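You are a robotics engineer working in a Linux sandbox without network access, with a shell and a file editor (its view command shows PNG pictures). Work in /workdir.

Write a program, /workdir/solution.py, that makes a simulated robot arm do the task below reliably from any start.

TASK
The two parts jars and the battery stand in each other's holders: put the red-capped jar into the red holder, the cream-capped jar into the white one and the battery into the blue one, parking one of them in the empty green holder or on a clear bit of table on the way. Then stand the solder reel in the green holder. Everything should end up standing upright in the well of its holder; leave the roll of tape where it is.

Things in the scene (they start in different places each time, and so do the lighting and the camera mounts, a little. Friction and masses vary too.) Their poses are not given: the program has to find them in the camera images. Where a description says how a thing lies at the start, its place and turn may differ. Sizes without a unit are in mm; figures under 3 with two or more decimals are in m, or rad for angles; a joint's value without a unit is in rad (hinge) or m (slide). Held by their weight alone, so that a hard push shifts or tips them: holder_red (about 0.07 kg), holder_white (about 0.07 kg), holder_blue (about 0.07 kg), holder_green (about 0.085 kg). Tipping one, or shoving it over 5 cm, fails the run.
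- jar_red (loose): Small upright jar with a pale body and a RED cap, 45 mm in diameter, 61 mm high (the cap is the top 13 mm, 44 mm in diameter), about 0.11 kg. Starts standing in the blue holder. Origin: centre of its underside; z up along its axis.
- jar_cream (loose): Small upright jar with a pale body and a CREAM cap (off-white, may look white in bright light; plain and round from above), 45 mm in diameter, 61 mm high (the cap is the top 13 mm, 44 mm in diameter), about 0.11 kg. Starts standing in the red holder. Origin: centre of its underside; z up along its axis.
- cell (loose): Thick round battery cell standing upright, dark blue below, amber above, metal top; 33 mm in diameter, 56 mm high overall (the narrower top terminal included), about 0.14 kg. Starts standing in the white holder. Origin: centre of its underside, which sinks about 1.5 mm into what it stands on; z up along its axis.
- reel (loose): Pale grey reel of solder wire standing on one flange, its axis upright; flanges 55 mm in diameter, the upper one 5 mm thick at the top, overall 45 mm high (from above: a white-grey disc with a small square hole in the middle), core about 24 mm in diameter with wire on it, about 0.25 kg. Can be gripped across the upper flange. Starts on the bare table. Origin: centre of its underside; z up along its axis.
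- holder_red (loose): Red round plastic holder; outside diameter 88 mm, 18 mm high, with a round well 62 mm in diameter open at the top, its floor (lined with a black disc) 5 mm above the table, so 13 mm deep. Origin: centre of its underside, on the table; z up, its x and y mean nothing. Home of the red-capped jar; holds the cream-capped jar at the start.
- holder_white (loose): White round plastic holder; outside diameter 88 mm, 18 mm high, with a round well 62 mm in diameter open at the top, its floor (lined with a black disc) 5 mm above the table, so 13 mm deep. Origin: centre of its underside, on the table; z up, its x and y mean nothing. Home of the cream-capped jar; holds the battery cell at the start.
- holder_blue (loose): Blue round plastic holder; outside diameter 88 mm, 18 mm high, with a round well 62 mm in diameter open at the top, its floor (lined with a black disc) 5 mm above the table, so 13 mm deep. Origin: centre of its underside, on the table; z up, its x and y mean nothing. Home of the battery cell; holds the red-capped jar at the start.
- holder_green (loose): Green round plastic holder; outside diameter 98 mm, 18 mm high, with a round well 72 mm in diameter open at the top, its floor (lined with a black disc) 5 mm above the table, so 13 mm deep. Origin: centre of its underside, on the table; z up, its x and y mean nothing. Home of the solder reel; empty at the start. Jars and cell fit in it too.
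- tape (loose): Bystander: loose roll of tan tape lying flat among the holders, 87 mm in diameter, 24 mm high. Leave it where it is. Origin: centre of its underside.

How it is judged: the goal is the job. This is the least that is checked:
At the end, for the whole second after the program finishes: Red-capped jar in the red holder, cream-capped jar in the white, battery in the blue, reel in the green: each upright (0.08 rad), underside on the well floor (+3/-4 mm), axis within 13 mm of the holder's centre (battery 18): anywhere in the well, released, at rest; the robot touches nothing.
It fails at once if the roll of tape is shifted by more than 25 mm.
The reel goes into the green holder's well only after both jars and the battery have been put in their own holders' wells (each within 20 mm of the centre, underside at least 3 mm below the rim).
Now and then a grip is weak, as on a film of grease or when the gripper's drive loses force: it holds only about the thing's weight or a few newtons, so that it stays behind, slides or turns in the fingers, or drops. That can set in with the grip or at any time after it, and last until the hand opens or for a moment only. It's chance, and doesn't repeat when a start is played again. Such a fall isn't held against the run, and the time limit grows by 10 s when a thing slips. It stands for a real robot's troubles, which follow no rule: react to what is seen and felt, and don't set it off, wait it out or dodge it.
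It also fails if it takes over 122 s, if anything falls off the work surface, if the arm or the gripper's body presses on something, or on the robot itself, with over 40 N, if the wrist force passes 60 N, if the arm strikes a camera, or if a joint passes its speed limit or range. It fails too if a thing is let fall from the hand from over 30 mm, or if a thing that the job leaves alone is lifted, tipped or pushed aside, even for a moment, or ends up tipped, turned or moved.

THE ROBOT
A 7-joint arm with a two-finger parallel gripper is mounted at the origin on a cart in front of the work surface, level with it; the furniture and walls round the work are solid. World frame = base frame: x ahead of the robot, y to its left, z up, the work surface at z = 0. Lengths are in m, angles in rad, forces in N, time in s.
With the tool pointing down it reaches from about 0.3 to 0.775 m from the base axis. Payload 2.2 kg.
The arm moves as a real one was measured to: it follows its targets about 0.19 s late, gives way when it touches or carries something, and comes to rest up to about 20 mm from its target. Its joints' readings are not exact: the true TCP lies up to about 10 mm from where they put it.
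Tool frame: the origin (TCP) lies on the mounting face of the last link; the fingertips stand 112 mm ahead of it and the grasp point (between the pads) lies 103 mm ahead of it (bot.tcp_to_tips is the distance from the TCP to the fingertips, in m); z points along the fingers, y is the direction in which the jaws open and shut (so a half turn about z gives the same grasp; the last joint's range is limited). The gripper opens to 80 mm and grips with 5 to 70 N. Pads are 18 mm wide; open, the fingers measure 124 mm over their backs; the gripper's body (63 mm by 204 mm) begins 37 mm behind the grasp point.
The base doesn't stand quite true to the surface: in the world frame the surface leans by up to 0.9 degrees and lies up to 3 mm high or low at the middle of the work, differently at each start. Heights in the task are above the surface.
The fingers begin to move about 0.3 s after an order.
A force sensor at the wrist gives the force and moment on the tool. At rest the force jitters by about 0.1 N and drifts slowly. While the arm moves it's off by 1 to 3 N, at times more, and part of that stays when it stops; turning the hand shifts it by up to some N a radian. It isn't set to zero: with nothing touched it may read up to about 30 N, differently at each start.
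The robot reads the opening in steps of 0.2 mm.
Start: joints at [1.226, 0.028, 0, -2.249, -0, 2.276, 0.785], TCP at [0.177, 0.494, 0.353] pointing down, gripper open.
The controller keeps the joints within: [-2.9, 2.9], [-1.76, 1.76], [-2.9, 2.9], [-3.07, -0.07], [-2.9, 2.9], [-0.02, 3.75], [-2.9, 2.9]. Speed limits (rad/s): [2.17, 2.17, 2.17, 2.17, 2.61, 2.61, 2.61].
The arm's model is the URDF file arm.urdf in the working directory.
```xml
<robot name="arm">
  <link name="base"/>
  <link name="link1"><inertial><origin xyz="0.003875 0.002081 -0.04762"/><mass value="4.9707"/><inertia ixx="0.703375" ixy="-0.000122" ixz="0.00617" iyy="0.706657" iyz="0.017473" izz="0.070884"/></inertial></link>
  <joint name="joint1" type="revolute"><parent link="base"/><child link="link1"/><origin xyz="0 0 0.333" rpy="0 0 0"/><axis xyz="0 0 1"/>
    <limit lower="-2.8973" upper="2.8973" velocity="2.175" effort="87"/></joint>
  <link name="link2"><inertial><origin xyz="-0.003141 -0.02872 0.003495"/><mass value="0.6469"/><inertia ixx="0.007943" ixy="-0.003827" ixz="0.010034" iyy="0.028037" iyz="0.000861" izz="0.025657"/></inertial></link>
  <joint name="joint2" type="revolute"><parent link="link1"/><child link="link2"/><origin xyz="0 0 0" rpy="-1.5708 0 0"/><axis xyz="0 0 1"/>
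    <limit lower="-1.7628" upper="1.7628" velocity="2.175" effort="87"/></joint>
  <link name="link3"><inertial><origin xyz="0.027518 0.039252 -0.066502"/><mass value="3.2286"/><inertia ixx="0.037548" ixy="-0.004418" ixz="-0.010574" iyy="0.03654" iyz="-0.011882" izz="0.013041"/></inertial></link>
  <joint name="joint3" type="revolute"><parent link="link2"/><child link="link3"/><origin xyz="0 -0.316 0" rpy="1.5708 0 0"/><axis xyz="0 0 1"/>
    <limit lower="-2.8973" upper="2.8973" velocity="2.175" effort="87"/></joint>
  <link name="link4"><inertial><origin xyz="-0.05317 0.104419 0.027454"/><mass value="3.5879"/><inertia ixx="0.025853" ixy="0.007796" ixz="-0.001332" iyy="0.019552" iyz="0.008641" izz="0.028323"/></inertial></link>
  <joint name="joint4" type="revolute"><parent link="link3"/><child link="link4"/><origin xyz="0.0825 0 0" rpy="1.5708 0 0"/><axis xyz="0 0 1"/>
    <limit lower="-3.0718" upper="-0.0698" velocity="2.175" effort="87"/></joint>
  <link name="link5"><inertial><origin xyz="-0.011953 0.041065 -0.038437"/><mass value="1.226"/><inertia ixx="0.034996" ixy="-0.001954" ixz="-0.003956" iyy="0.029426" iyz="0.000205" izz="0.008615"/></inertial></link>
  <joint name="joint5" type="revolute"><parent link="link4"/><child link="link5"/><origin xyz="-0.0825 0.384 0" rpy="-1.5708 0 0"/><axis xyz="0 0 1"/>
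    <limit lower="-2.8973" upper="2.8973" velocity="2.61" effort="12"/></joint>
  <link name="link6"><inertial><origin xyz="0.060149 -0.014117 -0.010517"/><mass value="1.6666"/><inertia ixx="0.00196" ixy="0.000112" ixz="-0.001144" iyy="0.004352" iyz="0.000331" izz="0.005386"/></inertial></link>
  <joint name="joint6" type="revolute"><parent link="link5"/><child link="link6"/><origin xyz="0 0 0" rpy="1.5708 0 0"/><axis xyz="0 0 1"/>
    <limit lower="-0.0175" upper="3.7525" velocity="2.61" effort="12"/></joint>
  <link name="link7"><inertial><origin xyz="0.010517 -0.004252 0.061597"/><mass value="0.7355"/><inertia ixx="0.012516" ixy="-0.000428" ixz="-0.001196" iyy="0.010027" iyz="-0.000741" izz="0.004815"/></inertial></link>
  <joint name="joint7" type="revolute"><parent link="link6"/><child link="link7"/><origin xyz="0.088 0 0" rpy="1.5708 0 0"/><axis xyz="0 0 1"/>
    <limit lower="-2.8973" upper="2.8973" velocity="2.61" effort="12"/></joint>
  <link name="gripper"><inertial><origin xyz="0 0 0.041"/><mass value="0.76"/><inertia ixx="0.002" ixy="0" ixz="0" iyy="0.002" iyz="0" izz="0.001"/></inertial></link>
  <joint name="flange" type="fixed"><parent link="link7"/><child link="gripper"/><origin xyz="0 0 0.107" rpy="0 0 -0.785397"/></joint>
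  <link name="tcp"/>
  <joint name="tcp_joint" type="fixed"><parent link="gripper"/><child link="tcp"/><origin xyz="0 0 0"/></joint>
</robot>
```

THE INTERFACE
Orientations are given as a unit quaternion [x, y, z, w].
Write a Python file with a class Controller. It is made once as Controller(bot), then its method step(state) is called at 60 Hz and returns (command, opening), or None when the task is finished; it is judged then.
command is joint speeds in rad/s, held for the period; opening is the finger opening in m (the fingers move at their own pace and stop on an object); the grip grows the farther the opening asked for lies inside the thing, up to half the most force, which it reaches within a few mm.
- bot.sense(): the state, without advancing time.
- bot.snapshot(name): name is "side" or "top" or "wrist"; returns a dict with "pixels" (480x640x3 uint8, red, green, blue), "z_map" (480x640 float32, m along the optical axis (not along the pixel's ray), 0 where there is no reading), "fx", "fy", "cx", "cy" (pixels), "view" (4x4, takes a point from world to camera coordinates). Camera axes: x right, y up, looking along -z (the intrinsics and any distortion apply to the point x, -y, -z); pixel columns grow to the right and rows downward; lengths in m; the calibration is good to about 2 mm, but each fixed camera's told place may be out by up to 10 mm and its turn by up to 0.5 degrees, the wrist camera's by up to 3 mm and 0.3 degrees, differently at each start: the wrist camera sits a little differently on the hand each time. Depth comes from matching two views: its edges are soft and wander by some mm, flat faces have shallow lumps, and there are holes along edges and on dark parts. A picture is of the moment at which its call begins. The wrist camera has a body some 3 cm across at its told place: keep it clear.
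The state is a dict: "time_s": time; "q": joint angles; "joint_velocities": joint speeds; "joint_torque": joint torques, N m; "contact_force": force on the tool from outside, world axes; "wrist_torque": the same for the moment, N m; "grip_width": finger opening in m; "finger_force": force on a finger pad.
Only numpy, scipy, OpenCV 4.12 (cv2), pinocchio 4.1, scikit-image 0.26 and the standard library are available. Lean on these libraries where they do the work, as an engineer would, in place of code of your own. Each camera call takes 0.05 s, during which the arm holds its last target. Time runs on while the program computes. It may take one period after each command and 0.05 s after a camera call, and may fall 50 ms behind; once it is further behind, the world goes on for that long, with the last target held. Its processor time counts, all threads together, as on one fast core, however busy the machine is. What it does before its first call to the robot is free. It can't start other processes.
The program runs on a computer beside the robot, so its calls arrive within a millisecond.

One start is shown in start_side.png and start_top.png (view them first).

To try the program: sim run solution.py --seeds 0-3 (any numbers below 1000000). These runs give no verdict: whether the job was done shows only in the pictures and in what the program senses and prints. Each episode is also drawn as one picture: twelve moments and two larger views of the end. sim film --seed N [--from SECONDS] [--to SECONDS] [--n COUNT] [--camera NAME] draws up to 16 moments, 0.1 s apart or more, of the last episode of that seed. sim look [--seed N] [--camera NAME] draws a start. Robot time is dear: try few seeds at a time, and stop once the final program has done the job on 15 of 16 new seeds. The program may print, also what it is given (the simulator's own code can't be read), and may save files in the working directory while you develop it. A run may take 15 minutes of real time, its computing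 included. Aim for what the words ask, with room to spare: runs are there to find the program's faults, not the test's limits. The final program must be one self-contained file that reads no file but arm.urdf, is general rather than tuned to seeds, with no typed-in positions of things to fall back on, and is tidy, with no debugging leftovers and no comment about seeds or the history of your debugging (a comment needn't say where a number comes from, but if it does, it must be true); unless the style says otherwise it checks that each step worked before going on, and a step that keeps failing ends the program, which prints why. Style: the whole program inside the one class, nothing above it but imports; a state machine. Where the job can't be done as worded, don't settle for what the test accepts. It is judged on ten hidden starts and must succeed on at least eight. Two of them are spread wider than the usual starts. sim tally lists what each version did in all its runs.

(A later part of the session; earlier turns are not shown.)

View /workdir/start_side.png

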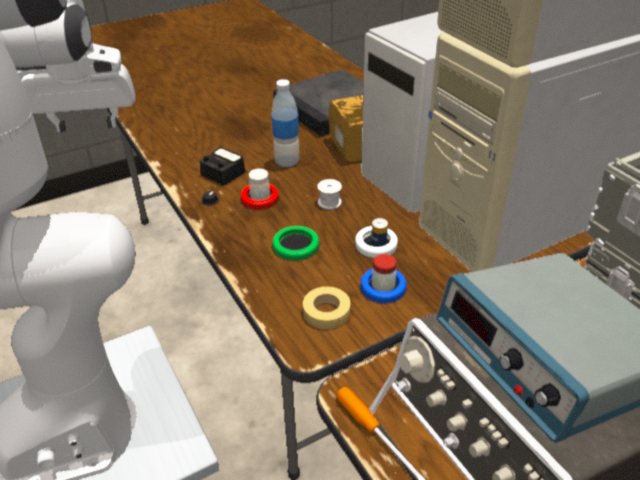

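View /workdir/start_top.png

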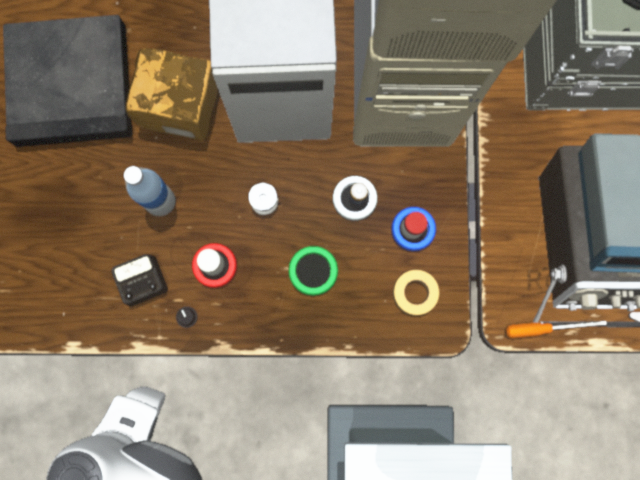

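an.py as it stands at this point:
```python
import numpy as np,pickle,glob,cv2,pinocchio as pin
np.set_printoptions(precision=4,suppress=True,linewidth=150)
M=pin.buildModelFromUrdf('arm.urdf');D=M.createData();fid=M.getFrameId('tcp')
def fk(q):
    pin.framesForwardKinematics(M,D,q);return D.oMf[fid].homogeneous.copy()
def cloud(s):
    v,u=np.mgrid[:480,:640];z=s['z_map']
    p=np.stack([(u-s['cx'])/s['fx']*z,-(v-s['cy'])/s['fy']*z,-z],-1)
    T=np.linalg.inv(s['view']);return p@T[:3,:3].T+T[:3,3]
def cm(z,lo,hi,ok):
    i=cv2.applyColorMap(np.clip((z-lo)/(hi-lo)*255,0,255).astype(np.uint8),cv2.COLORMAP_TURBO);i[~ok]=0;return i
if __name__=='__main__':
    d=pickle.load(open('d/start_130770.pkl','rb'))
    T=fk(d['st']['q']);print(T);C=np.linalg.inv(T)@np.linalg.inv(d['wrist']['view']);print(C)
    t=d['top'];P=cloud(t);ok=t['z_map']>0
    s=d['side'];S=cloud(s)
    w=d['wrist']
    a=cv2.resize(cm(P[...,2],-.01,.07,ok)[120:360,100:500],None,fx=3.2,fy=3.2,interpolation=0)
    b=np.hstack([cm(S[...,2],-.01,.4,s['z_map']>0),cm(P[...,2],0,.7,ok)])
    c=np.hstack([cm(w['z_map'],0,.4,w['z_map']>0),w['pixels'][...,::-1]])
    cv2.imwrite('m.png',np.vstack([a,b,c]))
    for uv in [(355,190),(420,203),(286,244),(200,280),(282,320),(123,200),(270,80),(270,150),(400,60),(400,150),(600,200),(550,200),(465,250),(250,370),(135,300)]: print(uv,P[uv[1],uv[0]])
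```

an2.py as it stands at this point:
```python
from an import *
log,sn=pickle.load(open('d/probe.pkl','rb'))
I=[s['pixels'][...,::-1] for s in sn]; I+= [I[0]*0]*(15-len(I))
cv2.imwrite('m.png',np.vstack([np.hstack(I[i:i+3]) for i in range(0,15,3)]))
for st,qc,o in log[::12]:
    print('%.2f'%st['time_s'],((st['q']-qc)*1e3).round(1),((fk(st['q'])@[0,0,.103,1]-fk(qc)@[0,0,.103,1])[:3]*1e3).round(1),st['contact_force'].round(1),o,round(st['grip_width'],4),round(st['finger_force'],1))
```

```bash
cd /workdir; cat > solution.py <<'E'
from collections import Counter
from itertools import product
from types import SimpleNamespace

import cv2
import numpy as np
import pinocchio as pin
from scipy import ndimage
from scipy.optimize import least_squares
from scipy.spatial import cKDTree
from scipy.spatial.transform import Rotation


class Controller:
    """Sorts two jars and a battery into their holders, then stands the reel in the green one.

    A state machine. Each state is a generator that yields once per control period and returns
    the next state:

        survey -> choose -> approach -> grasp -> lift -> carry -> lower -> release -> verify
                    ^                                                                   |
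                    +-------------------------------------------------------------------+

    A check that fails raises a Setback naming the state to go on in: rescue (the grip is giving
    way: set the thing down), release, or search (find the thing again).

    An item's pose is a 2x3 array: the centre of its underside and its axis. A hand pose is
    (x, y, z, yaw, tilt) of the grasp point: yaw is the heading of the side the wrist camera is
    on, and a positive tilt leans the hand towards that side.
    """

    # The job.
    HOME = {"jar_red": "holder_red", "jar_cream": "holder_white",
            "cell": "holder_blue", "reel": "holder_green"}
    START = {"jar_red": "holder_blue", "jar_cream": "holder_red", "cell": "holder_white"}
    SPARE = "holder_green"
    MAX_SETBACKS = 5            # per thing

    # Shapes, as outlines (radius, height) in mm that run from the top of the axis to its foot.
    JAR = ((0, 61), (22, 61), (22.5, 45), (22.5, 0), (0, 0))
    HOLDER = ((0, 5), (31, 5), (31, 18), (41, 18), (44, 14), (44, 0), (0, 0))
    OUTLINES = {
        "jar_red": JAR, "jar_cream": JAR,
        "cell": ((0, 55.5), (16.5, 55.5), (16.5, 0), (0, 0)),
        "reel": ((0, 45), (27.5, 45), (27.5, 40), (22, 34), (22, 3), (27.5, 3), (27.5, 0), (0, 0)),
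        "holder_red": HOLDER, "holder_white": HOLDER, "holder_blue": HOLDER,
        "holder_green": ((0, 5), (36, 5), (36, 18), (46, 18), (49, 14), (49, 0), (0, 0)),
    }
    WELL_FLOOR = 0.005
    RIM_WIDTH = 0.013
    GRIP_DEPTH = {"jar_red": 0.018, "jar_cream": 0.018, "cell": 0.016, "reel": 0.005}
    UPRIGHT = 0.12              # largest measured lean of a thing that stands on its underside

    # The arm.
    DT = 1 / 60
    GRASP_POINT = 0.103
    MAX_OPENING = 0.08
    FIRM_GRIP = 12.0
    LAG = np.array([0.185, 0.24, 0.24, 0.26, 0.17, 0.16, 0.2])
    FRICTION = np.array([0.005, 0.012, 0.004, 0.014, 0.015, 0.022, 0.016])
    JOINT_SPEED = np.array([0.9, 0.9, 0.9, 0.9, 1.2, 1.2, 1.4])
    JOINT_LOW = np.array([-2.7, -1.6, -2.7, -2.95, -2.6, 1.1, -2.8])
    JOINT_HIGH = np.array([2.7, 1.6, 2.7, -0.4, 2.6, 3.65, 2.8])
    BUMP_FORCE = 18.0
    TOUCH_FORCE = 5.0

    # Heights and speeds.
    OVERVIEW_HEIGHT = 0.30
    STAND_OFF = 0.08
    CARRY_HEIGHT = 0.031
    TRAVEL_SPEED = 0.35
    CARRY_SPEED = 0.16

    # The maps.
    PIXEL = 0.004
    VOXEL = 0.008
    MAP_MARGIN = 0.012
    UP = np.array([0.0, 0.0, 1.0])

    class Setback(Exception):
        """A step did not work. With no state to go on in, it ends the program."""

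        def __init__(self, reason, then=None):
            super().__init__(reason)
            self.then = then

    def __init__(self, bot):
        self.bot = bot
        self.model = pin.buildModelFromUrdf("arm.urdf")
        self.data = self.model.createData()
        self.tcp = self.model.getFrameId("tcp")
        self.outline = {name: np.array(mm) / 1000 for name, mm in self.OUTLINES.items()}
        self.radius = {name: line[:, 0].max() for name, line in self.outline.items()}
        self.height = {name: line[:, 1].max() for name, line in self.outline.items()}
        self.holders = list(self.HOME.values())
        self.hand_points = np.vstack([
            self.box((-0.032, -0.102, -0.160), (0.032, 0.102, -0.037)),     # body
            self.box((0.040, -0.045, -0.110), (0.103, 0.020, -0.062)),      # camera
            self.box((-0.045, -0.045, -0.290), (0.045, 0.045, -0.160), 0.03)])  # wrist

        self.items = {}             # poses of the holders and of the things not in the hand
        self.thing = None           # the thing being moved
        self.held = None            # its pose in the hand
        self.goal = None            # where it goes: holder (or None), point, hand pose
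        self.setbacks = Counter()
        self.table = np.zeros(3)    # z = table . (x, y, 1)
        self.map_shift = np.zeros(2)

        self.now = bot.sense()
        self.force = self.now["contact_force"]
        self.target = self.now["q"].copy()
        self.trim = np.zeros(7)
        self.opening = self.MAX_OPENING
        self.halt()
        self.enter(self.survey)

    # ------------------------------------------------------------------ state machine

    def step(self, state):
        self.now = state
        self.force = self.force + 0.3 * (state["contact_force"] - self.force)
        while self.activity is not None:
            try:
                next(self.activity)
                return self.servo(), self.opening
            except StopIteration as finished:
                self.enter(finished.value)
            except self.Setback as setback:
                self.handle(setback)
        return None

    def enter(self, state):
        self.state = state
        self.activity = state() if state else None

    def handle(self, setback):
        self.halt()
        self.setbacks[self.thing] += 1
        print(f"{self.now['time_s']:.1f} s, {self.state.__name__} ({self.thing}): {setback}")
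        if setback.then is None or self.setbacks[self.thing] > self.MAX_SETBACKS:
            print(f"Giving up: {setback}")
            self.enter(None)
        else:
            self.enter(setback.then)

    def survey(self):
        """Find everything from the top camera, then tie that view to the arm's own frame."""
        view = self.look("top")
        self.find_items(view)
        self.map_obstacles(view)
        self.mount = (np.linalg.inv(self.hand_frame(self.now["q"]))
                      @ np.linalg.inv(self.bot.snapshot("wrist")["view"]))
        middle = np.mean([pose[0] for pose in self.items.values()], axis=0)
        self.overview = self.lookout(middle, self.OVERVIEW_HEIGHT)
        yield from self.travel(self.overview)

        view = self.look("wrist")
        shifts = []
        for name in self.holders:
            centre, score = self.find_holder(view, name)
            shift = centre[:2] - self.items[name][0, :2]
            if score > 0.45 and np.linalg.norm(shift) < 0.05:
                shifts.append(shift)
        if not shifts:
            raise self.Setback("the wrist camera sees none of the holders")
        self.table, self.map_shift = view.table, np.mean(shifts, axis=0)
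        for pose in self.items.values():
            pose[0, :2] += self.map_shift
            pose[0, 2] += self.table_z(pose[0])
        for name in self.items:
            self.refit(view, name)
        return self.choose

    def choose(self):
        """Decide which thing goes where next; the reel waits until the others are home."""
        yield
        seats = {name: self.seat(name) for name in self.HOME}
        astray = [name for name in self.HOME if seats[name] != self.HOME[name]]
        if not astray:
            print(f"Done after {self.now['time_s']:.1f} s: everything stands in its holder.")
            return None
        astray = [name for name in astray if name != "reel"] or ["reel"]
        ready = [name for name in astray if self.is_free(self.HOME[name], name)]
        if ready:
            self.thing = min(ready, key=lambda name: name != self.thing)
            self.goal = self.landing(self.HOME[self.thing])
            return self.approach

        # Park one. A jar stands more steadily than the battery, so it makes the extra trip.
        def detour(name):
            stops = [self.items[item][0] for item in (name, self.SPARE, self.HOME[name])]
            legs = np.linalg.norm(np.diff(stops, axis=0), axis=1)
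            return legs[0] + legs[1] - np.linalg.norm(stops[2] - stops[0]) + (name == "cell")

        self.thing = min((name for name in astray if seats[name] != self.SPARE), key=detour)
        if self.is_free(self.SPARE, self.thing):
            self.goal = self.landing(self.SPARE)
        else:
            self.goal = self.clear_spot(self.items[self.thing][0])
        return self.approach

    def approach(self):
        """Bring the open hand to a stand-off from the thing and measure it from close by."""
        self.opening = self.open_width()
        for _ in range(4):
            before = self.items[self.thing].copy()
            self.grip_pose = self.plan_grasp()
            yield from self.travel(self.backed_off(self.grip_pose))
            view = self.look("wrist")
            if not self.refit(view, self.thing):
                raise self.Setback("it is not where it was", self.search)
            self.refit_holders(view, self.items[self.thing][0])
            moved = self.grip_point(self.items[self.thing]) - self.grip_point(before)
            turned = np.linalg.norm(self.items[self.thing][1] - before[1])
            if np.linalg.norm(moved) < 0.012 and turned < 0.15:
                self.grip_pose[:3] += moved
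                return self.grasp
        raise self.Setback("it does not keep still", self.search)

    def grasp(self):
        """Close on the thing and check the width and the force of the grip."""
        yield from self.move([self.backed_off(self.grip_pose, 0.05), self.grip_pose], 0.11,
                             limit=10.0)
        yield from self.settle(0.0015)
        width = 2 * self.radius[self.thing]
        self.opening = width - 0.012
        yield from self.wait(1.3, lambda: self.now["finger_force"] > 2 * self.FIRM_GRIP)
        yield from self.wait(0.1)
        if abs(self.now["grip_width"] - width) > 0.005:
            raise self.Setback("the fingers did not close on it", self.release)
        if self.now["finger_force"] < self.FIRM_GRIP:
            raise self.Setback("the grip is weak", self.release)
        hand = self.hand_frame(self.now["q"])
        self.held = self.transform(np.linalg.inv(hand), self.items.pop(self.thing))
        self.gripped = self.held.copy()
        return self.lift

    def lift(self):
        """Raise the thing just above the rims and check that it came along."""
        pose = self.pose.copy()
        underside = self.carried_points(self.held) @ self.rotation(pose)[2] + pose[2]
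        pose[2] += max(self.floor_near(pose) + self.CARRY_HEIGHT - underside.min(), 0.01)
        yield from self.move([pose], 0.08, watch=self.feel_grip)
        yield from self.settle(0.003)
        self.see_grip(self.look("wrist"))
        return self.carry

    def carry(self):
        """Take the thing to above its goal, watching it all the way."""
        pose = self.plan_placing(self.held, self.goal, self.pose[3])
        if pose is None:
            raise self.Setback("there is no room for the hand at its goal", self.rescue)
        pose[2] += self.CARRY_HEIGHT - (self.WELL_FLOOR if self.goal.holder else 0)
        self.next_look = self.now["time_s"] + 0.5
        yield from self.move(self.plan_route(pose), self.CARRY_SPEED, watch=self.watch_grip)
        yield from self.settle(0.003)
        return self.lower

    def lower(self):
        """Line the thing up with the well, seen in one picture, and lower it until it stands."""
        view = self.look("wrist")
        self.see_grip(view, react=False)
        if self.goal.holder:
            self.refit(view, self.goal.holder)
            self.goal = self.landing(self.goal.holder)
        else:
            self.goal.point[2] = view.table @ (*self.goal.point[:2], 1)
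        down = self.standing_pose(self.held, self.goal.point, self.pose[3])
        above = down.copy()
        above[2] = max(self.pose[2], down[2] + (0.02 if self.goal.holder else 0.005))
        yield from self.move([above], 0.05, watch=self.feel_grip, ramp=0.2)
        yield from self.settle(0.0015)

        rest = self.force[2]
        down[2] -= 0.002
        touched = lambda: self.feel_grip() or self.force[2] - rest > self.TOUCH_FORCE
        if (yield from self.move([down], 0.035, watch=touched, ramp=0.3)):
            yield from self.settle(0.0015, touched)
        self.halt()
        if self.pose[2] - down[2] > 0.009:
            yield from self.move([above], 0.05, watch=self.feel_grip)
            raise self.Setback("it touched too early", self.lower)
        return self.release

    def release(self):
        """Open the hand and draw it back."""
        self.put_out_of_hand()
        self.opening = self.open_width()
        yield from self.wait(1.5, lambda: self.now["grip_width"] > self.opening - 0.008)
        if self.now["grip_width"] < self.opening - 0.008:
            raise self.Setback("the hand does not open", self.release)
        yield from self.move([self.backed_off(self.pose)], 0.15)
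        yield from self.settle(0.004)
        return self.verify

    def verify(self):
        """See how the thing stands now; choose sends it on again if that is not at home."""
        yield
        view = self.look("wrist")
        if not self.refit(view, self.thing):
            raise self.Setback("it is not where it was left", self.search)
        self.refit_holders(view, self.items[self.thing][0])
        if self.goal.holder and self.seat(self.thing) != self.goal.holder:
            raise self.Setback(f"it does not stand in {self.goal.holder}", self.choose)
        return self.choose

    def rescue(self):
        """The grip is giving way: make for the nearest place where the thing can stand."""
        yield
        where = self.transform(self.hand_frame(self.now["q"]), self.held)[0]
        goals = [self.landing(name) for name in self.holders if self.is_free(name, self.thing)]
        goals.append(self.clear_spot(where))
        distance = lambda goal: np.linalg.norm(goal.point[:2] - where[:2])
        self.goal = min(goals, key=lambda goal: distance(goal)
                        - 0.05 * (goal.holder == self.HOME[self.thing]))
        self.gripped = None
        return self.lower if distance(self.goal) < 0.012 else self.carry

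    def search(self):
        """Look for a thing that was dropped or has moved, from near by and then from afar."""
        self.put_out_of_hand()
        last = self.items[self.thing][0]
        yield from self.move([self.pose + (0, 0, max(0.14 - self.pose[2], 0.01), 0, 0)], 0.15)
        self.opening = self.MAX_OPENING
        for point, height in ((last, 0.18), (last, self.OVERVIEW_HEIGHT),
                              (self.overview + (0, 0.12, 0, 0, 0), self.OVERVIEW_HEIGHT),
                              (self.overview - (0, 0.12, 0, 0, 0), self.OVERVIEW_HEIGHT)):
            yield from self.travel(self.lookout(point, height))
            view = self.look("wrist")
            if self.find_thing(view):
                self.refit_holders(view, self.items[self.thing][0])
                return self.choose
        raise self.Setback("it is nowhere to be seen")

    # ------------------------------------------------------------------ the grip

    def open_width(self):
        return min(2 * self.radius[self.thing] + 0.028, self.MAX_OPENING)

    def put_out_of_hand(self):
        if self.held is not None:
            self.items[self.thing] = self.transform(self.hand_frame(self.now["q"]), self.held)
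            self.held = None

    def feel_grip(self):
        if self.now["grip_width"] < 2 * self.radius[self.thing] - 0.007:
            raise self.Setback("it left the fingers", self.search)

    def see_grip(self, view, react=True):
        """Measure the thing in the hand. Each grip is rescued once at most."""
        self.feel_grip()
        points = self.transform_points(np.linalg.inv(view.hand), view.points[view.above > 0.003])
        points = points[np.abs(points[:, 1]) < 0.8 * self.radius[self.thing]]
        pose, share = self.fit(self.thing, points, self.held, reach=0.022)
        if share < 0.4:
            raise self.Setback("it can't be made out in the hand", self.rescue)
        self.held = pose
        if react and self.gripped is not None:
            slid = (self.gripped[0] - pose[0]) @ pose[1]
            turned = np.linalg.norm(self.gripped[1] - pose[1])
            if slid > 0.005 or turned > 0.2 or self.now["finger_force"] < self.FIRM_GRIP:
                raise self.Setback("the grip is giving way", self.rescue)

    def watch_grip(self):
        self.feel_grip()
        if self.now["time_s"] > self.next_look:
            self.see_grip(self.look("wrist", stride=4))
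            self.next_look = self.now["time_s"] + 0.4

    # ------------------------------------------------------------------ what stands where

    def table_z(self, points):
        return points[..., :2] @ self.table[:2] + self.table[2]

    def floor_near(self, point):
        """The table's height, as measured at the nearest holder."""
        foot = min((self.items[name][0] for name in self.holders),
                   key=lambda foot: np.linalg.norm(foot[:2] - point[:2]))
        return foot[2] + self.table_z(point) - self.table_z(foot)

    def seat(self, name):
        """The holder in whose well the thing stands, if any."""
        foot, axis = self.items[name]
        for holder in self.holders:
            offset = foot - self.items[holder][0]
            play = self.radius[holder] - self.RIM_WIDTH - self.radius[name]
            if (np.linalg.norm(offset[:2]) < play + 0.003 and axis[2] > np.cos(self.UPRIGHT)
                    and abs(offset[2] - self.WELL_FLOOR) < 0.007):
                return holder
        return None

    def is_free(self, holder, thing):
        """Whether nothing but the given thing is in or on the holder."""
        return all(np.linalg.norm((self.middle(name) - self.items[holder][0])[:2])
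                   > self.radius[holder] for name in self.HOME
                   if name != thing and name in self.items)

    def middle(self, name):
        return self.items[name][0] + self.items[name][1] * self.height[name] / 2

    def landing(self, holder):
        return SimpleNamespace(holder=holder,
                               point=self.items[holder][0] + self.WELL_FLOOR * self.UP)

    def clear_spot(self, near):
        """The nearest bit of bare table on which the hand can stand the thing."""
        steps = np.arange(-0.2, 0.201, 0.01)
        offsets = np.array(sorted(product(steps, steps), key=lambda step: np.hypot(*step)))
        spots = near[:2] + offsets
        for spot in spots[self.room(spots) > self.radius[self.thing] + 0.012][:150:3]:
            goal = SimpleNamespace(holder=None, point=np.r_[spot, self.floor_near(spot)])
            if self.plan_placing(self.upright_grip(), goal, self.pose[3]) is not None:
                return goal
        raise self.Setback("there is no clear bit of table")

    # ------------------------------------------------------------------ seeing

    def look(self, camera, stride=2):
        """A coloured point cloud in the world frame, with each point's height above the table."""
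        shot = self.bot.snapshot(camera)
        self.now = self.bot.sense()
        stride = stride if camera == "wrist" else 1
        depth = cv2.medianBlur(shot["z_map"], 3)
        jump = cv2.morphologyEx(depth, cv2.MORPH_GRADIENT, np.ones((3, 3), np.uint8))
        rows, columns = np.nonzero(((depth > 0) & (jump < 0.03 * depth))[::stride, ::stride])
        rows, columns = rows * stride, columns * stride
        z = depth[rows, columns]
        frame = np.linalg.inv(shot["view"])
        points = self.transform_points(frame, np.column_stack([
            (columns - shot["cx"]) / shot["fx"] * z, (shot["cy"] - rows) / shot["fy"] * z, -z]))
        table = self.fit_table(points)
        return SimpleNamespace(
            points=points, table=table,
            above=points[:, 2] - points[:, :2] @ table[:2] - table[2],
            hsv=cv2.cvtColor(shot["pixels"], cv2.COLOR_RGB2HSV)[rows, columns],
            hand=frame @ np.linalg.inv(self.mount) if camera == "wrist" else None)

    def fit_table(self, points):
        points = points[::max(len(points) // 4000, 1)]
        points = points[(np.abs(points[:, 2] - self.table_z(points)) < 0.03)
                        & (np.linalg.norm(points[:, :2], axis=1) < 0.9)]
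        if len(points) < 200:
            return self.table
        terms = np.column_stack([points[:, :2], np.ones(len(points))])
        error = points[:, 2] - self.table_z(points)
        error -= np.percentile(error, 35)
        for _ in range(6):
            flat = np.abs(error) <= 2 * np.median(np.abs(error))
            table = np.linalg.lstsq(terms[flat], points[flat, 2], rcond=None)[0]
            error = points[:, 2] - terms @ table
        return table

    @staticmethod
    def coloured(hsv, colour):
        hue, saturation, value = hsv.T
        if colour == "white":
            return (saturation < 70) & (value > 100)
        hues = {"red": (hue < 8) | (hue > 168), "green": (hue > 45) & (hue < 88),
                "blue": (hue > 95) & (hue < 128), "amber": (hue > 12) & (hue < 30)}
        return hues[colour] & (saturation > 80) & (value > 40)

    def find_round(self, inside, outside, inner, outer):
        """The centre and score of the ring most filled by `inside` with no `outside` round it."""
        edges = np.arange(-0.9, 0.9, self.PIXEL)
        distance = np.hypot(*np.mgrid[-18:19, -18:19]) * self.PIXEL

        def cover(points, low, high):
            image = np.histogram2d(points[:, 0], points[:, 1], (edges, edges))[0] > 0
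            ring = ((distance >= low) & (distance <= high)).astype(np.float32)
            return cv2.filter2D(image.astype(np.float32), -1, ring / ring.sum())

        score = cover(inside, inner, outer) - cover(outside, outer + 0.008, outer + 0.016)
        best = np.array(np.unravel_index(score.argmax(), score.shape))
        return np.r_[edges[best] + self.PIXEL / 2, 0.0], score.max()

    def find_holder(self, view, name):
        rim = view.points[self.coloured(view.hsv, name.removeprefix("holder_"))
                          & (view.above > 0.006) & (view.above < 0.03)]
        return self.find_round(rim, rim, self.radius[name] - self.RIM_WIDTH, self.radius[name])

    def find_items(self, view):
        """Holders by colour and shape, things by their round tops; heights are from the table."""
        def enter(name, centre, score):
            if score < 0.3:
                raise self.Setback(f"the top camera does not show {name}")
            self.items[name] = np.array([centre, self.UP])

        for name in self.holders:
            enter(name, *self.find_holder(view, name))
        distance = {name: np.linalg.norm(view.points[:, :2] - self.items[name][0, :2], axis=1)
                    for name in self.holders}
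        for name in self.HOME:
            if name in self.START:
                floor, region = self.WELL_FLOOR, distance[self.START[name]] < 0.04
            else:
                floor, region = 0.0, np.min(list(distance.values()), axis=0) > 0.045
                region &= self.coloured(view.hsv, "white")
            top = region & (np.abs(view.above - floor - self.height[name]) < 0.012)
            centre, score = self.find_round(view.points[top], view.points[view.above > 0.033],
                                            0.0, self.radius[name])
            enter(name, centre + floor * self.UP, score)

    def map_obstacles(self, view):
        """Distances to all that is to be left alone, and to the edge of the bare table."""
        feet = np.array([pose[0, :2] for pose in self.items.values()])
        self.map_corner = feet.min(axis=0) - 0.3
        shape = np.ceil((np.ptp(feet, axis=0) + 0.6) / self.VOXEL).astype(int)
        above = view.above.copy()
        for name, pose in self.items.items():
            near = np.linalg.norm(view.points[:, :2] - pose[0, :2], axis=1)
            above[(near < self.radius[name] + 0.012) & (above < 0.08)] = 0.0
        pin.framesForwardKinematics(self.model, self.data, self.now["q"])
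        joints = [frame.translation for frame in self.data.oMi]
        joints.append(self.hand_frame(self.now["q"])[:3, 3])
        arm = np.vstack([np.linspace(a, b, 6) for a, b in zip(joints, joints[1:])])
        cells = np.rint((view.points[:, :2] - self.map_corner) / self.VOXEL).astype(int)
        keep = np.all((cells >= 0) & (cells < shape), axis=1) & (above > -0.012)
        keep[keep] = np.isinf(cKDTree(arm).query(view.points[keep], distance_upper_bound=0.15)[0])
        heights = np.full(shape, -1.0)
        np.maximum.at(heights, tuple(cells[keep].T), above[keep])

        solid = (heights > 0.013)[..., None] & (heights[..., None] > np.arange(70) * self.VOXEL)
        self.obstacle_distance = ndimage.distance_transform_edt(~solid, self.VOXEL)
        bare = ndimage.binary_closing(heights > -1) & (heights <= 0.013)
        for foot in feet:       # the table that the items hide from the camera
            grid = np.moveaxis(np.indices(shape), 0, -1) * self.VOXEL + self.map_corner
            bare |= (np.linalg.norm(grid - foot, axis=2) < 0.05) & (heights <= 0.013)
        self.bare_distance = ndimage.distance_transform_edt(bare, self.VOXEL)

    def surface_distance(self, name, pose, points):
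        """Signed distance of the points from the item's surface."""
        offsets = points - pose[0]
        z = offsets @ pose[1]
        r = np.sqrt(np.maximum(np.einsum("ij,ij->i", offsets, offsets) - z * z, 0))
        line = self.outline[name] @ (1, 1j)
        edges = np.diff(line)
        local = ((r + 1j * z)[:, None] - line[:-1]) / edges
        distance = np.abs((local - np.clip(local.real, 0, 1)) * edges)
        nearest = np.arange(len(points)), distance.argmin(axis=1)
        return np.copysign(distance[nearest], local.imag[nearest])

    def fit(self, name, points, pose, reach=0.012):
        """Fit the item's shape to the points near it: the pose, and the share of points on it."""
        bound = np.hypot(self.radius[name], self.height[name] / 2) + reach + 0.015
        points = points[np.linalg.norm(points - pose[0] - pose[1] * self.height[name] / 2,
                                       axis=1) < bound]
        points = points[::max(len(points) // 500, 1)]
        half = self.height[name] / 2

        def moved(change):
            axis = pose[1] + change[3:] / half if len(change) > 3 else pose[1]
            axis = axis / np.linalg.norm(axis)
            return np.array([pose[0] + change[:3] + half * (pose[1] - axis), axis])

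        def residuals(change):
            return np.r_[self.surface_distance(name, moved(change), near), 0.3 * change]

        change = np.zeros(6 if name in self.HOME else 3)
        for band, scale in ((reach, 0.003), (0.005, 0.001)):
            near = points[np.abs(self.surface_distance(name, moved(change), points)) < band]
            if len(near) < 80:
                return pose, 0.0
            change = least_squares(residuals, change, loss="soft_l1", f_scale=scale,
                                   x_scale=0.01, ftol=1e-3, max_nfev=15).x
        distance = np.abs(self.surface_distance(name, moved(change), points))
        return moved(change), np.sum(distance < 0.002) / max(np.sum(distance < 0.01), 1)

    def own_points(self, view, name, lowest=0.008):
        """The raised points near the item that belong neither to another item nor to the hand."""
        keep = view.above > lowest
        if name in self.holders:
            keep &= view.above < 0.023
        points = view.points[keep]
        local = self.transform_points(np.linalg.inv(view.hand), points)
        points = points[(local[:, 2] > 0.013) | (np.abs(local[:, 0]) > 0.016)]
        for other, pose in self.items.items():
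            if other != name:
                near = np.linalg.norm(points - self.middle(other), axis=1) < 0.06
                near[near] = self.surface_distance(other, pose, points[near]) < 0.003
                points = points[~near]
        return points

    def refit(self, view, name):
        """Update the item's pose from the wrist camera; False if it is not seen where expected."""
        prior = self.items[name].copy()
        if name in self.holders:
            prior[1] = np.r_[-view.table[:2], 1.0]
        pose, share = self.fit(name, self.own_points(view, name), prior)
        if share > 0.65:
            self.items[name] = pose
        return share > 0.65

    def refit_holders(self, view, near):
        for name in self.holders:
            if np.linalg.norm((self.items[name][0] - near)[:2]) < 0.075:
                self.refit(view, name)

    def find_thing(self, view):
        """Find the current thing, standing or lying, among the points nothing else explains."""
        name = self.thing
        points = self.own_points(view, name)
        points = points[self.obstacle_clearance(points) > -0.004]
        above = points[:, 2] - points[:, :2] @ view.table[:2] - view.table[2]
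        raised = points[(above > 0.023) & (above < 0.09)]
        raised = raised[np.unique(np.rint(raised / 0.003), axis=0, return_index=True)[1]]
        if len(raised) < 60:
            return False
        groups = cKDTree(raised[:, :2]).query_ball_point(raised[:, :2], 0.035)
        blob = raised[max(groups, key=len)]
        top = np.r_[blob[:, :2].mean(axis=0), np.percentile(blob[:, 2], 95)]
        guesses = [np.array([top - self.height[name] * self.UP, self.UP])]
        for heading, rise in product(np.arange(4) * np.pi / 2, (0.0, 0.8)):
            heading += np.pi / 4 * (rise > 0)
            axis = np.r_[np.cos(rise) * np.array([np.cos(heading), np.sin(heading)]), np.sin(rise)]
            centre = top - (self.radius[name] + 0.01 * rise) * self.UP
            guesses.append(np.array([centre - axis * self.height[name] / 2, axis]))
        fits = [self.fit(name, points, guess, reach=0.03)[0] for guess in guesses]
        cover = [np.mean(np.abs(self.surface_distance(name, pose, blob)) < 0.0025) for pose in fits]
        if max(cover) < 0.65:
            return False
        self.items[name] = self.right_way_up(view, fits[np.argmax(cover)])
        return True

    def right_way_up(self, view, pose):
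        """Tell the top of a fallen thing from its foot by colour."""
        name = self.thing
        flipped = np.array([pose[0] + self.height[name] * pose[1], -pose[1]])
        if abs(pose[1, 2]) > 0.75 or name == "reel":
            return pose if pose[1, 2] > 0 else flipped
        on = np.abs(self.surface_distance(name, pose, view.points)) < 0.003
        hsv, along = view.hsv[on], (view.points[on] - pose[0]) @ pose[1]
        if name == "jar_cream":
            sign = hsv[:, 1] * 1.0 + hsv[:, 2]      # the cap is warmer and paler than the body
        else:
            sign = self.coloured(hsv, "red" if name == "jar_red" else "amber")
        ends = [sign[np.abs(along - middle) < 0.005]
                for middle in (0.007, self.height[name] - 0.007)]
        foot, top = (end.mean() if len(end) else np.mean(sign) for end in ends)
        return pose if top >= foot else flipped

    # ------------------------------------------------------------------ planning

    @staticmethod
    def box(low, high, spacing=0.018):
        """Points on the surface of a box."""
        axes = [np.linspace(a, b, int(np.ceil((b - a) / spacing)) + 1) for a, b in zip(low, high)]
        points = np.array(list(product(*axes)))
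        return points[np.any(np.isclose(points, low) | np.isclose(points, high), axis=1)]

    def gripper_points(self, width):
        tip = self.bot.tcp_to_tips - self.GRASP_POINT
        finger = np.array([(x, width / 2 + y, z) for x in (-0.01, 0.01)
                           for z, thick in ((tip, 0.015), (-0.007, 0.019), (-0.022, 0.022))
                           for y in (0, thick / 2, thick)])
        return np.vstack([self.hand_points, finger, finger * (1, -1, 1)])

    def carried_points(self, held):
        side = np.cross(held[1], (0, 1, 0))
        side /= np.linalg.norm(side)
        angles = np.arange(12)[:, None] * np.pi / 6
        ring = self.radius[self.thing] * (np.cos(angles) * side
                                          + np.sin(angles) * np.cross(held[1], side))
        return np.vstack([held[0] + ring + z * held[1]
                          for z in np.linspace(0, self.height[self.thing], 3)])

    def obstacle_clearance(self, points):
        cells = np.column_stack([points[:, :2] - self.map_shift - self.map_corner,
                                 points[:, 2] - self.table_z(points)]) / self.VOXEL
        return ndimage.map_coordinates(self.obstacle_distance, cells.T, order=1,
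                                       mode="nearest") - self.MAP_MARGIN

    def room(self, spots):
        """The radius of bare table round each spot."""
        cells = (spots - self.map_shift - self.map_corner) / self.VOXEL
        room = ndimage.map_coordinates(self.bare_distance, cells.T, order=1)
        for name in self.items.keys() - {self.thing}:
            distance = np.linalg.norm(spots - self.middle(name)[:2], axis=1)
            room = np.minimum(room, distance - self.radius[name])
        return room

    def clearance(self, poses, shape, ignore=None):
        """For each hand pose, how far the shape keeps from the table, obstacles and items."""
        points = shape @ self.rotation(poses).transpose(0, 2, 1) + poses[:, None, :3]
        points = points.reshape(-1, 3)
        above = points[:, 2] - self.table_z(points)
        clear = np.minimum(self.obstacle_clearance(points), above + 0.002)
        low = np.flatnonzero(above < 0.11)
        for name in self.items.keys() - {ignore}:
            near = low[np.linalg.norm(points[low] - self.middle(name), axis=1) < 0.075]
            clear[near] = np.minimum(clear[near],
                                     self.surface_distance(name, self.items[name], points[near]))
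        return clear.reshape(len(poses), -1).min(axis=1)

    @staticmethod
    def risk(clearance):
        return np.exp(-np.maximum(clearance, -0.05) / 0.004)

    def arm_fits(self, q):
        """Whether the joints are in range and the forearm and wrist keep clear."""
        if q is None or np.any(q < self.JOINT_LOW) or np.any(q > self.JOINT_HIGH):
            return False
        pin.forwardKinematics(self.model, self.data, q)
        elbow, wrist = (self.data.oMi[joint].translation for joint in (4, 5))
        points = np.linspace(elbow, wrist, 8)
        return min(self.obstacle_clearance(points).min(), wrist[2] - 0.05) > 0.07

    def reachable(self, pose):
        heading = np.arctan2(pose[1], pose[0])
        guess = np.array([heading, 0.4, 0, -2.1, 0, 2.5, heading - pose[3] + np.pi / 4])
        return self.arm_fits(self.inverse(pose, guess))

    @staticmethod
    def yaws_at(point, headings=np.arange(24) * np.pi / 12):
        """The headings, each in the turn that suits the last joint at that point."""
        lowest = np.arctan2(point[1], point[0]) + np.pi / 4 - np.pi
        return lowest + (np.asarray(headings) - lowest) % (2 * np.pi)

    def ranked(self, poses, costs, stops):
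        """Yield (cost, pose), cheapest first, for the poses that the open hand can take.

        `stops` gives, for a pose, the poses that the hand passes on its way there.
        """
        paths = np.array([stops(pose) for pose in poses])
        clear = self.clearance(paths.reshape(-1, 5), self.gripper_points(self.open_width()),
                               ignore=self.thing).reshape(len(poses), -1).min(axis=1)
        costs = costs + self.risk(clear)
        for index in np.argsort(costs):
            if clear[index] > -0.002 and self.reachable(poses[index]) \
                    and self.reachable(paths[index, -1]):
                yield costs[index], poses[index].copy()

    def backed_off(self, pose, distance=STAND_OFF):
        return np.r_[pose[:3] - distance * self.rotation(pose)[:, 2], pose[3:]]

    def way_in(self, pose):
        return [self.backed_off(pose, distance) for distance in (0, 0.03, self.STAND_OFF)]

    def lookout(self, point, height):
        """A pose with plenty of room from which the wrist camera sees the point."""
        inward = -point[:2] / np.linalg.norm(point[:2])
        yaws = self.yaws_at(point)
        poses = np.array([np.r_[point[:2] + back * inward, height, yaw, 0.0]
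                          for back in (0.03, 0.06, 0.1, 0.15) for yaw in yaws])
        costs = (np.linalg.norm(poses[:, :2] - point[:2], axis=1) + 0.1 * np.abs(poses[:, 3] - np.pi)
                 + self.risk(self.clearance(poses, self.hand_points) - 0.03))
        for index in np.argsort(costs):
            if self.reachable(poses[index]):
                return poses[index]
        raise self.Setback("there is no pose to look from")

    def grip_point(self, pose):
        return pose[0] + pose[1] * (self.height[self.thing] - self.GRIP_DEPTH[self.thing])

    def upright_grip(self):
        """The thing's pose in the hand: as it is held, or else as in a grip from straight above."""
        if self.held is not None:
            return self.held
        return np.array([-self.grip_point(np.array([(0, 0, 0), -self.UP])), -self.UP])

    def plan_grasp(self):
        """The best grip from which the thing can also be stood upright at its goal."""
        pose = self.items[self.thing]
        point, axis = self.grip_point(pose), pose[1]
        if axis[2] > np.cos(self.UPRIGHT):
            grips = [np.r_[point, yaw, tilt] for yaw in self.yaws_at(point)
                     for tilt in (0.0, 0.2, 0.4)]
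        else:
            heading = np.arctan2(axis[1], axis[0])
            grips = [np.r_[point + raised * self.UP, yaw, tilt]
                     for yaw in self.yaws_at(point, (heading, heading + np.pi))
                     for tilt in np.arange(-7, 8) * 0.15 for raised in (0.002, 0.007)]
        grips = np.array(grips)
        helds = {}
        costs = 0.03 * np.abs(grips[:, 3] - self.pose[3]) + 0.4 * np.abs(grips[:, 4])
        best_cost, best = np.inf, None
        for cost, grip in self.ranked(grips, costs, self.way_in):
            if cost >= best_cost:
                break
            held = self.transform(np.linalg.inv(self.frame(grip)), pose)
            tilt = round(self.standing_tilt(held), 1)
            if tilt not in helds:
                helds[tilt] = next(self.placings(held, self.goal, grip[3]), (np.inf,))[0]
            if cost + helds[tilt] < best_cost:
                best_cost, best = cost + helds[tilt], grip
        if best is None:
            raise self.Setback("there is no room to grip it and stand it up")
        return best

    @staticmethod
    def standing_tilt(held):
        return np.arctan2(-held[1, 0], -held[1, 2])

    def standing_pose(self, held, point, yaw):
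        """The hand pose in which the held thing stands upright on the point."""
        pose = np.array([0, 0, 0, yaw, self.standing_tilt(held)])
        pose[:3] = point - self.rotation(pose) @ held[0]
        return pose

    def placings(self, held, goal, yaw):
        poses = np.array([self.standing_pose(held, goal.point, option)
                          for option in self.yaws_at(goal.point, yaw + np.arange(24) * np.pi / 12)])
        costs = 0.03 * np.abs(poses[:, 3] - yaw) + 0.4 * poses[:, 4] ** 2
        return self.ranked(poses, costs, self.way_in)

    def plan_placing(self, held, goal, yaw):
        return next(self.placings(held, goal, yaw), (None, None))[1]

    def plan_route(self, end):
        """A curve to the end pose that keeps clear; with a load, low and over bare table."""
        start, loaded = self.pose, self.held is not None
        shape = self.gripper_points(self.now["grip_width"] if loaded else self.MAX_OPENING)
        if loaded:
            shape = np.vstack([shape, self.carried_points(self.held)])
        span = end - start
        across = np.array([-span[1], span[0], 0, 0, 0]) / max(np.hypot(*span[:2]), 1e-6)
        count = int(max(np.linalg.norm(span[:3]) / 0.015, np.abs(span[3:]).max() / 0.12)) + 6
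        s = np.linspace(0, 1, count)[:, None]
        routes = []
        for along, aside in [(0.5, 0.0), *product((0.15, 0.5, 0.85), (
                -0.3, -0.22, -0.15, -0.1, -0.05, 0.05, 0.1, 0.15, 0.22, 0.3))]:
            curve = start + s * span + 2 * s * (1 - s) * (
                aside * across + (along - 0.5) * span * (1, 1, 0, 0, 0))
            lengths = np.linalg.norm(np.diff(curve[:, :3], axis=0), axis=1)
            cost = lengths.sum()
            if loaded:
                cost += 3 * lengths[self.room(curve[1:, :2]) < self.radius[self.thing]].sum()
            for rise in (0.0, 0.02, 0.055, 0.15):
                raised = curve + (0, 0, rise, 0, 0)
                routes.append((cost + rise * (8 if loaded else 2), np.vstack([start, raised, end])))

        least = min(self.clearance(np.array([start, end]), shape).min(), 0.003) - 0.003
        best_cost, best = np.inf, None
        for cost, route in sorted(routes, key=lambda route: route[0]):
            if cost >= best_cost:
                break
            clear = self.clearance(route[1:-1], shape).min()
            cost += 2 * self.risk(clear - min(least, 0))
            if clear > least and cost < best_cost and all(map(self.reachable, route[::4])):
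                best_cost, best = cost, route
        if best is None:
            raise self.Setback("there is no free way to go")
        return best[1:]

    # ------------------------------------------------------------------ moving

    @staticmethod
    def transform_points(frame, points):
        return points @ frame[:3, :3].T + frame[:3, 3]

    @staticmethod
    def transform(frame, pose):
        return pose @ frame[:3, :3].T + (frame[:3, 3], np.zeros(3))

    @staticmethod
    def rotation(poses):
        return Rotation.from_euler("ZY", poses[..., 3:]).as_matrix() * (1, -1, -1)

    def frame(self, pose):
        return pin.SE3(self.rotation(pose), pose[:3]).homogeneous

    def hand_frame(self, q):
        pin.framesForwardKinematics(self.model, self.data, q)
        frame = self.data.oMf[self.tcp].homogeneous.copy()
        frame[:3, 3] += self.GRASP_POINT * frame[:3, 2]
        return frame

    def inverse(self, pose, q):
        """Joint angles for a hand pose, with joints 3 and 5 near zero; None if out of reach."""
        rotation = self.rotation(pose)
        position = pose[:3] - self.GRASP_POINT * rotation[:, 2]
        posture = np.diag([0, 0, 2e-4, 0, 1e-4, 0, 0])
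        for _ in range(30):
            jacobian = pin.computeFrameJacobian(self.model, self.data, q, self.tcp,
                                                pin.LOCAL_WORLD_ALIGNED)
            tcp = pin.updateFramePlacement(self.model, self.data, self.tcp)
            error = np.concatenate([position - tcp.translation,
                                    pin.log3(rotation @ tcp.rotation.T)])
            change = np.linalg.solve(jacobian.T @ jacobian + posture + 1e-4 * np.eye(7),
                                     jacobian.T @ error - posture @ q)
            q = q + change / max(np.abs(change).max() / 0.4, 1)
            if np.abs(change).max() < 3e-4:
                break
        return q if np.abs(error).max() < 0.002 else None

    def halt(self):
        """Drop the current motion and stay where the arm is."""
        q = self.now["q"]
        frame = self.hand_frame(q)
        yaw = self.yaws_at(frame[:3, 3], np.arctan2(frame[0, 1], -frame[1, 1]))
        tilt = np.arctan2(-frame[2, 0], -frame[2, 2])
        self.pose = np.r_[frame[:3, 3], yaw, tilt]
        self.follow(np.array([q, q]))

    def follow(self, joints):
        self.joints = joints
        self.speeds = np.gradient(joints, self.DT, axis=0)
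        self.speeds[-1] = 0
        self.started = self.now["time_s"]

    def tick(self):
        return min(round((self.now["time_s"] - self.started) / self.DT), len(self.joints) - 1)

    def servo(self):
        """Joint speeds that lead the reference by the arm's lag and make up for its friction."""
        tick = self.tick()
        reference, speed = self.joints[tick], self.speeds[tick]
        ahead = self.speeds[min(tick + 6, len(self.speeds) - 1)]
        error = reference - self.now["q"]
        self.trim = np.clip(self.trim + 2.0 * np.clip(error, -0.01, 0.01) * self.DT, -0.04, 0.04)
        wanted = (reference + self.LAG * ahead + 0.8 * error + self.trim
                  + self.FRICTION * np.tanh((speed + ahead) / 0.04 + error / 0.005))
        command = np.clip((wanted - self.target) / self.DT, -1.9, 1.9)
        self.target += command * self.DT
        return command

    def move(self, waypoints, speed, watch=None, limit=BUMP_FORCE, ramp=0.45):
        """Go through the waypoints. Returns False if `watch` stopped the motion."""
        poses, joints = [self.pose], [self.joints[-1]]
        for end in waypoints:
            count = int(np.abs((end - poses[-1]) / (0.01, 0.01, 0.01, 0.1, 0.05)).max()) + 1
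            for pose in np.linspace(poses[-1], end, count + 1)[1:]:
                q = self.inverse(pose, joints[-1])
                if q is None or np.any(q < self.JOINT_LOW - 0.07) \
                        or np.any(q > self.JOINT_HIGH + 0.07):
                    raise self.Setback("the way is out of the arm's reach")
                poses.append(pose)
                joints.append(q)
        durations = np.maximum(np.linalg.norm(np.diff(poses, axis=0)[:, :3], axis=1) / speed,
                               np.abs(np.diff(joints, axis=0) / self.JOINT_SPEED).max(axis=1))
        times = np.r_[0, np.cumsum(durations + 1e-6)]
        width = 2 * int(ramp / self.DT / 4) + 1
        ticks = np.arange(-width - 4, times[-1] / self.DT + width + 1) * self.DT
        path = np.column_stack([np.interp(ticks, times, angles) for angles in np.transpose(joints)])
        for _ in range(2):
            path = ndimage.uniform_filter1d(path, width, axis=0, mode="nearest")
        yield
        self.now = self.bot.sense()
        self.pose = poses[-1]
        self.follow(path)
        rest = self.force
        while self.tick() < len(path) - 1:
            if np.linalg.norm(self.force - rest) > limit:
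                yield from self.back_away()
            if watch and watch():
                return False
            yield
        return True

    def back_away(self):
        """Retrace the last bit of the motion after an unexpected contact."""
        tick = self.tick()
        self.follow(np.repeat(self.joints[tick::-1][:25], 2, axis=0))
        yield from self.wait(1.0)
        raise self.Setback("the hand ran into something",
                           self.search if self.held is None and self.thing else
                           self.rescue if self.thing else None)

    def travel(self, pose):
        yield from self.move(self.plan_route(pose), self.TRAVEL_SPEED, ramp=0.6)
        yield from self.settle(0.004)

    def settle(self, tolerance, until=lambda: False):
        """Wait for the hand to come to rest at its reference."""
        def arrived():
            offset = self.hand_frame(self.now["q"])[:3, 3] - self.pose[:3]
            return until() or (np.linalg.norm(offset) < tolerance
                               and np.abs(self.now["joint_velocities"]).max() < 0.04)

        yield from self.wait(0.8, arrived)

    def wait(self, seconds, until=lambda: False):
        deadline = self.now["time_s"] + seconds
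        while self.now["time_s"] < deadline and not until():
            yield
E
cat > mkdev.py <<'E'
import sys
src=open('solution.py').read()
extra=open(sys.argv[1]).read() if len(sys.argv)>1 else ''
open('dev.py','w').write(src+'''
import pickle,time
np.set_printoptions(precision=1,suppress=True,linewidth=160)
Base=Controller
class Controller(Base):
    def __init__(s,bot):
        s.log=[];s.shots=[];s.fits=[];s.tag='%d'%int(abs(bot.sense()["contact_force"][0])*1e4)
        class B:
            tcp_to_tips=bot.tcp_to_tips
            def sense(_):return bot.sense()
            def snapshot(_,n):
                d=bot.snapshot(n)
                if s.state.__name__!='carry' or s.setbacks: s.shots.append((s.now['time_s'],s.state.__name__,n,d,{k:v.copy() for k,v in s.items.items()},s.held,s.thing))
                return d
        super().__init__(B())
    def fit(s,name,points,pose,reach=.012):
        r=super().fit(name,points,pose,reach)
        s.fits.append((s.now['time_s'],s.state.__name__,name,pose.copy(),r[0].copy(),r[1]));return r
    def step(s,st):
        try: r=super().step(st)
        except Exception:
            import traceback;traceback.print_exc();r=None
        s.log.append((s.now,s.state.__name__ if s.state else '',s.joints[s.tick()],s.target.copy(),s.trim.copy(),s.thing))
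        if r is None or st['time_s']>120+0*1 and len(s.log)%300==0:
            print('tag',s.tag)
            for n in s.HOME:
                if n in s.items: print(n,s.seat(n),(s.items[n][0]-s.items[s.HOME[n]][0])*1e3,round(float(np.arccos(s.items[n][1,2])),3))
            pickle.dump((s.log,s.shots,s.fits),open(f'd/run_{s.tag}.pkl','wb'))
        return r
'''+extra)
E
cat > off.py <<'E'
import pickle,glob,time,numpy as np
from solution import Controller
np.set_printoptions(precision=4,suppress=True,linewidth=150)
class Bot:
    tcp_to_tips=.1122
    def __init__(s,d):s.d=d
    def sense(s):return s.d['st']
    def snapshot(s,n):return s.d[n]
def make(f):
    d=pickle.load(open(f,'rb'));b=Bot(d);c=Controller(b);next(c.activity);return c,b
if __name__=='__main__':
  for f in sorted(glob.glob('d/start*')):
    t=time.process_time();c,b=make(f);print(f,time.process_time()-t,c.overview)
    v=c.look('top');print([round(float(c.find_holder(v,n)[1]),2) for n in c.holders])
    for n,p in c.items.items():print(' ',n,p[0])
  c,b=make('d/start_130770.pkl')
  log,sn=pickle.load(open('d/probe.pkl','rb'))
  b.d['wrist']=sn[0];top={n:p.copy() for n,p in c.items.items()}
  def nothing(*a):return iter(())
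  c.travel=nothing;c.items={};c.enter(c.survey);next(c.activity,None)
  print(c.map_shift)
  for n,p in c.items.items():print(' ',n,p[0],p[0]-top[n][0],p[1])
  for k,names in [(3,['jar_red','holder_blue']),(4,['jar_red','holder_blue']),(5,['cell','holder_white']),(6,['cell','holder_white']),(7,['holder_green']),(8,['holder_green']),(9,['jar_cream','holder_red']),(10,['jar_cream','holder_red']),(11,['reel']),(12,['reel'])]:
    b.d['wrist']=sn[k];t=time.process_time();v=c.look('wrist');t1=time.process_time()-t
    for n in names:
        t=time.process_time();p,s=c.fit(n,c.own_points(v,n),c.items[n]);c.refit(v,n);print(k,n,c.items[n].ravel(),round(s,2),round(t1,3),round((time.process_time()-t)/2,3))
    if names[0] in c.HOME:
        c.thing=names[0];keep=c.items[c.thing].copy();t=time.process_time();print('   find',c.find_thing(v),c.items[c.thing].ravel(),time.process_time()-t);c.items[c.thing]=keep
E
OMP_NUM_THREADS=1 python off.py
```

```text
d/start_130770.pkl 0.421670802 [0.5139 0.2178 0.3    3.1416 0.    ]
[0.97, 0.95, 0.97, 0.98]
  holder_red [0.634 0.006 0.   ]
  holder_white [0.418 0.282 0.   ]
  holder_blue [0.498 0.434 0.   ]
  holder_green [0.566 0.27  0.   ]
  jar_red [0.498 0.434 0.005]
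  jar_cream [ 0.63  -0.002  0.005]
  cell [0.418 0.282 0.005]
  reel [0.67 0.13 0.  ]
d/start_16271.pkl 0.3848645089999999 [0.5007 0.1428 0.3    3.1416 0.    ]
[0.97, 0.99, 0.94, 0.88]
  holder_red [0.438 0.274 0.   ]
  holder_white [0.526 0.094 0.   ]
  holder_blue [0.646 0.086 0.   ]
  holder_green [0.59 0.27 0.  ]
  jar_red [0.646 0.082 0.005]
  jar_cream [0.438 0.27  0.005]
  cell [0.526 0.086 0.005]
  reel [0.426 0.046 0.   ]
d/start_4335.pkl 0.37293897600000014 [0.5133 0.1872 0.3    3.1416 0.    ]
[1.0, 0.99, 0.98, 0.99]
  holder_red [0.578 0.266 0.   ]
  holder_white [0.458 0.182 0.   ]
  holder_blue [0.61 0.11 0.  ]
  holder_green [0.55  0.402 0.   ]
  jar_red [0.61  0.11  0.005]
  jar_cream [0.574 0.266 0.005]
  cell [0.458 0.178 0.005]
  reel [0.494 0.066 0.   ]
d/start_52345.pkl 0.3654421699999999 [0.5079 0.2162 0.3    3.1416 0.    ]
[1.0, 0.96, 0.98, 0.96]
  holder_red [0.454 0.234 0.   ]
  holder_white [0.55  0.114 0.   ]
  holder_blue [0.602 0.378 0.   ]
  holder_green [0.634 0.234 0.   ]
  jar_red [0.594 0.382 0.005]
  jar_cream [0.45  0.242 0.005]
  cell [0.554 0.11  0.005]
  reel [0.446 0.13  0.   ]
[ 0.018 -0.008]
  holder_red [ 0.6533 -0.0039  0.005 ] [ 0.0193 -0.0099  0.005 ] [-0.011   0.0033  0.9999]
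  holder_white [0.4356 0.2745 0.002 ] [ 0.0176 -0.0075  0.002 ] [-0.011   0.0033  0.9999]
  holder_blue [0.5191 0.4281 0.0023] [ 0.0211 -0.0059  0.0023] [-0.011   0.0033  0.9999]
  holder_green [0.586  0.2611 0.0034] [ 0.02   -0.0089  0.0034] [-0.011   0.0033  0.9999]
  jar_red [0.5163 0.4255 0.0072] [ 0.0183 -0.0085  0.0022] [0.0174 0.0033 0.9998]
  jar_cream [ 0.6493 -0.0057  0.0099] [ 0.0193 -0.0037  0.0049] [ 0.0167 -0.0061  0.9998]
  cell [0.4367 0.2738 0.0072] [ 0.0187 -0.0082  0.0022] [-0.0145  0.02    0.9997]
  reel [0.688  0.122  0.0054] [ 0.018  -0.008   0.0054] [0. 0. 1.]
3 jar_red [ 0.5145  0.4264  0.0076 -0.004  -0.0015  1.    ] 1.0 0.006 0.012
3 holder_blue [ 0.5168  0.4287  0.0028 -0.0144  0.0027  0.9999] 1.0 0.006 0.007
   find True [ 0.5144  0.4262  0.0076 -0.0005  0.0027  1.    ] 0.10709939100000021
4 jar_red [ 0.5135  0.4263  0.0077 -0.0079  0.0011  1.    ] 1.0 0.006 0.011
4 holder_blue [ 0.5158  0.429   0.003  -0.0143  0.0022  0.9999] 1.0 0.006 0.007
   find False [ 0.5135  0.4263  0.0077 -0.0079  0.0011  1.    ] 0.13434329099999998
5 cell [ 0.4342  0.2752  0.0081 -0.0145 -0.0182  0.9997] 0.96 0.006 0.01
5 holder_white [ 0.4328  0.2758  0.0027 -0.0108  0.0013  0.9999] 1.0 0.006 0.006
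   find True [ 0.4342  0.275   0.0081 -0.0129 -0.0075  0.9999] 0.11270897299999971
6 cell [ 0.4331  0.2752  0.0082 -0.0171  0.0015  0.9999] 0.96 0.006 0.01
6 holder_white [ 0.432   0.276   0.0029 -0.0108  0.0011  0.9999] 1.0 0.006 0.006
   find False [ 0.4331  0.2752  0.0082 -0.0171  0.0015  0.9999] 0.12235859700000029
7 holder_green [ 0.5831  0.2611  0.0021 -0.0124  0.0078  0.9999] 1.0 0.006 0.006
8 holder_green [ 0.5821  0.2614  0.0021 -0.0127  0.0081  0.9999] 1.0 0.006 0.006
9 jar_cream [ 0.6467 -0.0083  0.0075 -0.0015  0.0183  0.9998] 1.0 0.006 0.011
9 holder_red [ 0.6507 -0.0055  0.0027 -0.0101  0.0152  0.9998] 1.0 0.006 0.006
   find True [ 0.6466 -0.0085  0.0075  0.0036  0.0224  0.9997] 0.10416312999999988
10 jar_cream [ 0.6459 -0.0078  0.0076 -0.0017  0.0202  0.9998] 1.0 0.006 0.01
10 holder_red [ 0.6499 -0.0047  0.0029 -0.01    0.0154  0.9998] 1.0 0.006 0.005
   find True [ 0.6459 -0.0077  0.0076 -0.0022  0.0159  0.9999] 0.127310939
11 reel [ 0.6837  0.1211  0.0028 -0.005   0.0116  0.9999] 0.96 0.006 0.013
   find True [ 0.6837  0.1211  0.0027 -0.0072  0.0137  0.9999] 0.0988528879999997
12 reel [ 0.6828  0.1219  0.0029 -0.0098  0.0134  0.9999] 0.96 0.006 0.01
   find True [ 0.6828  0.122   0.0029 -0.0078  0.013   0.9999] 0.1004378189999997
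```

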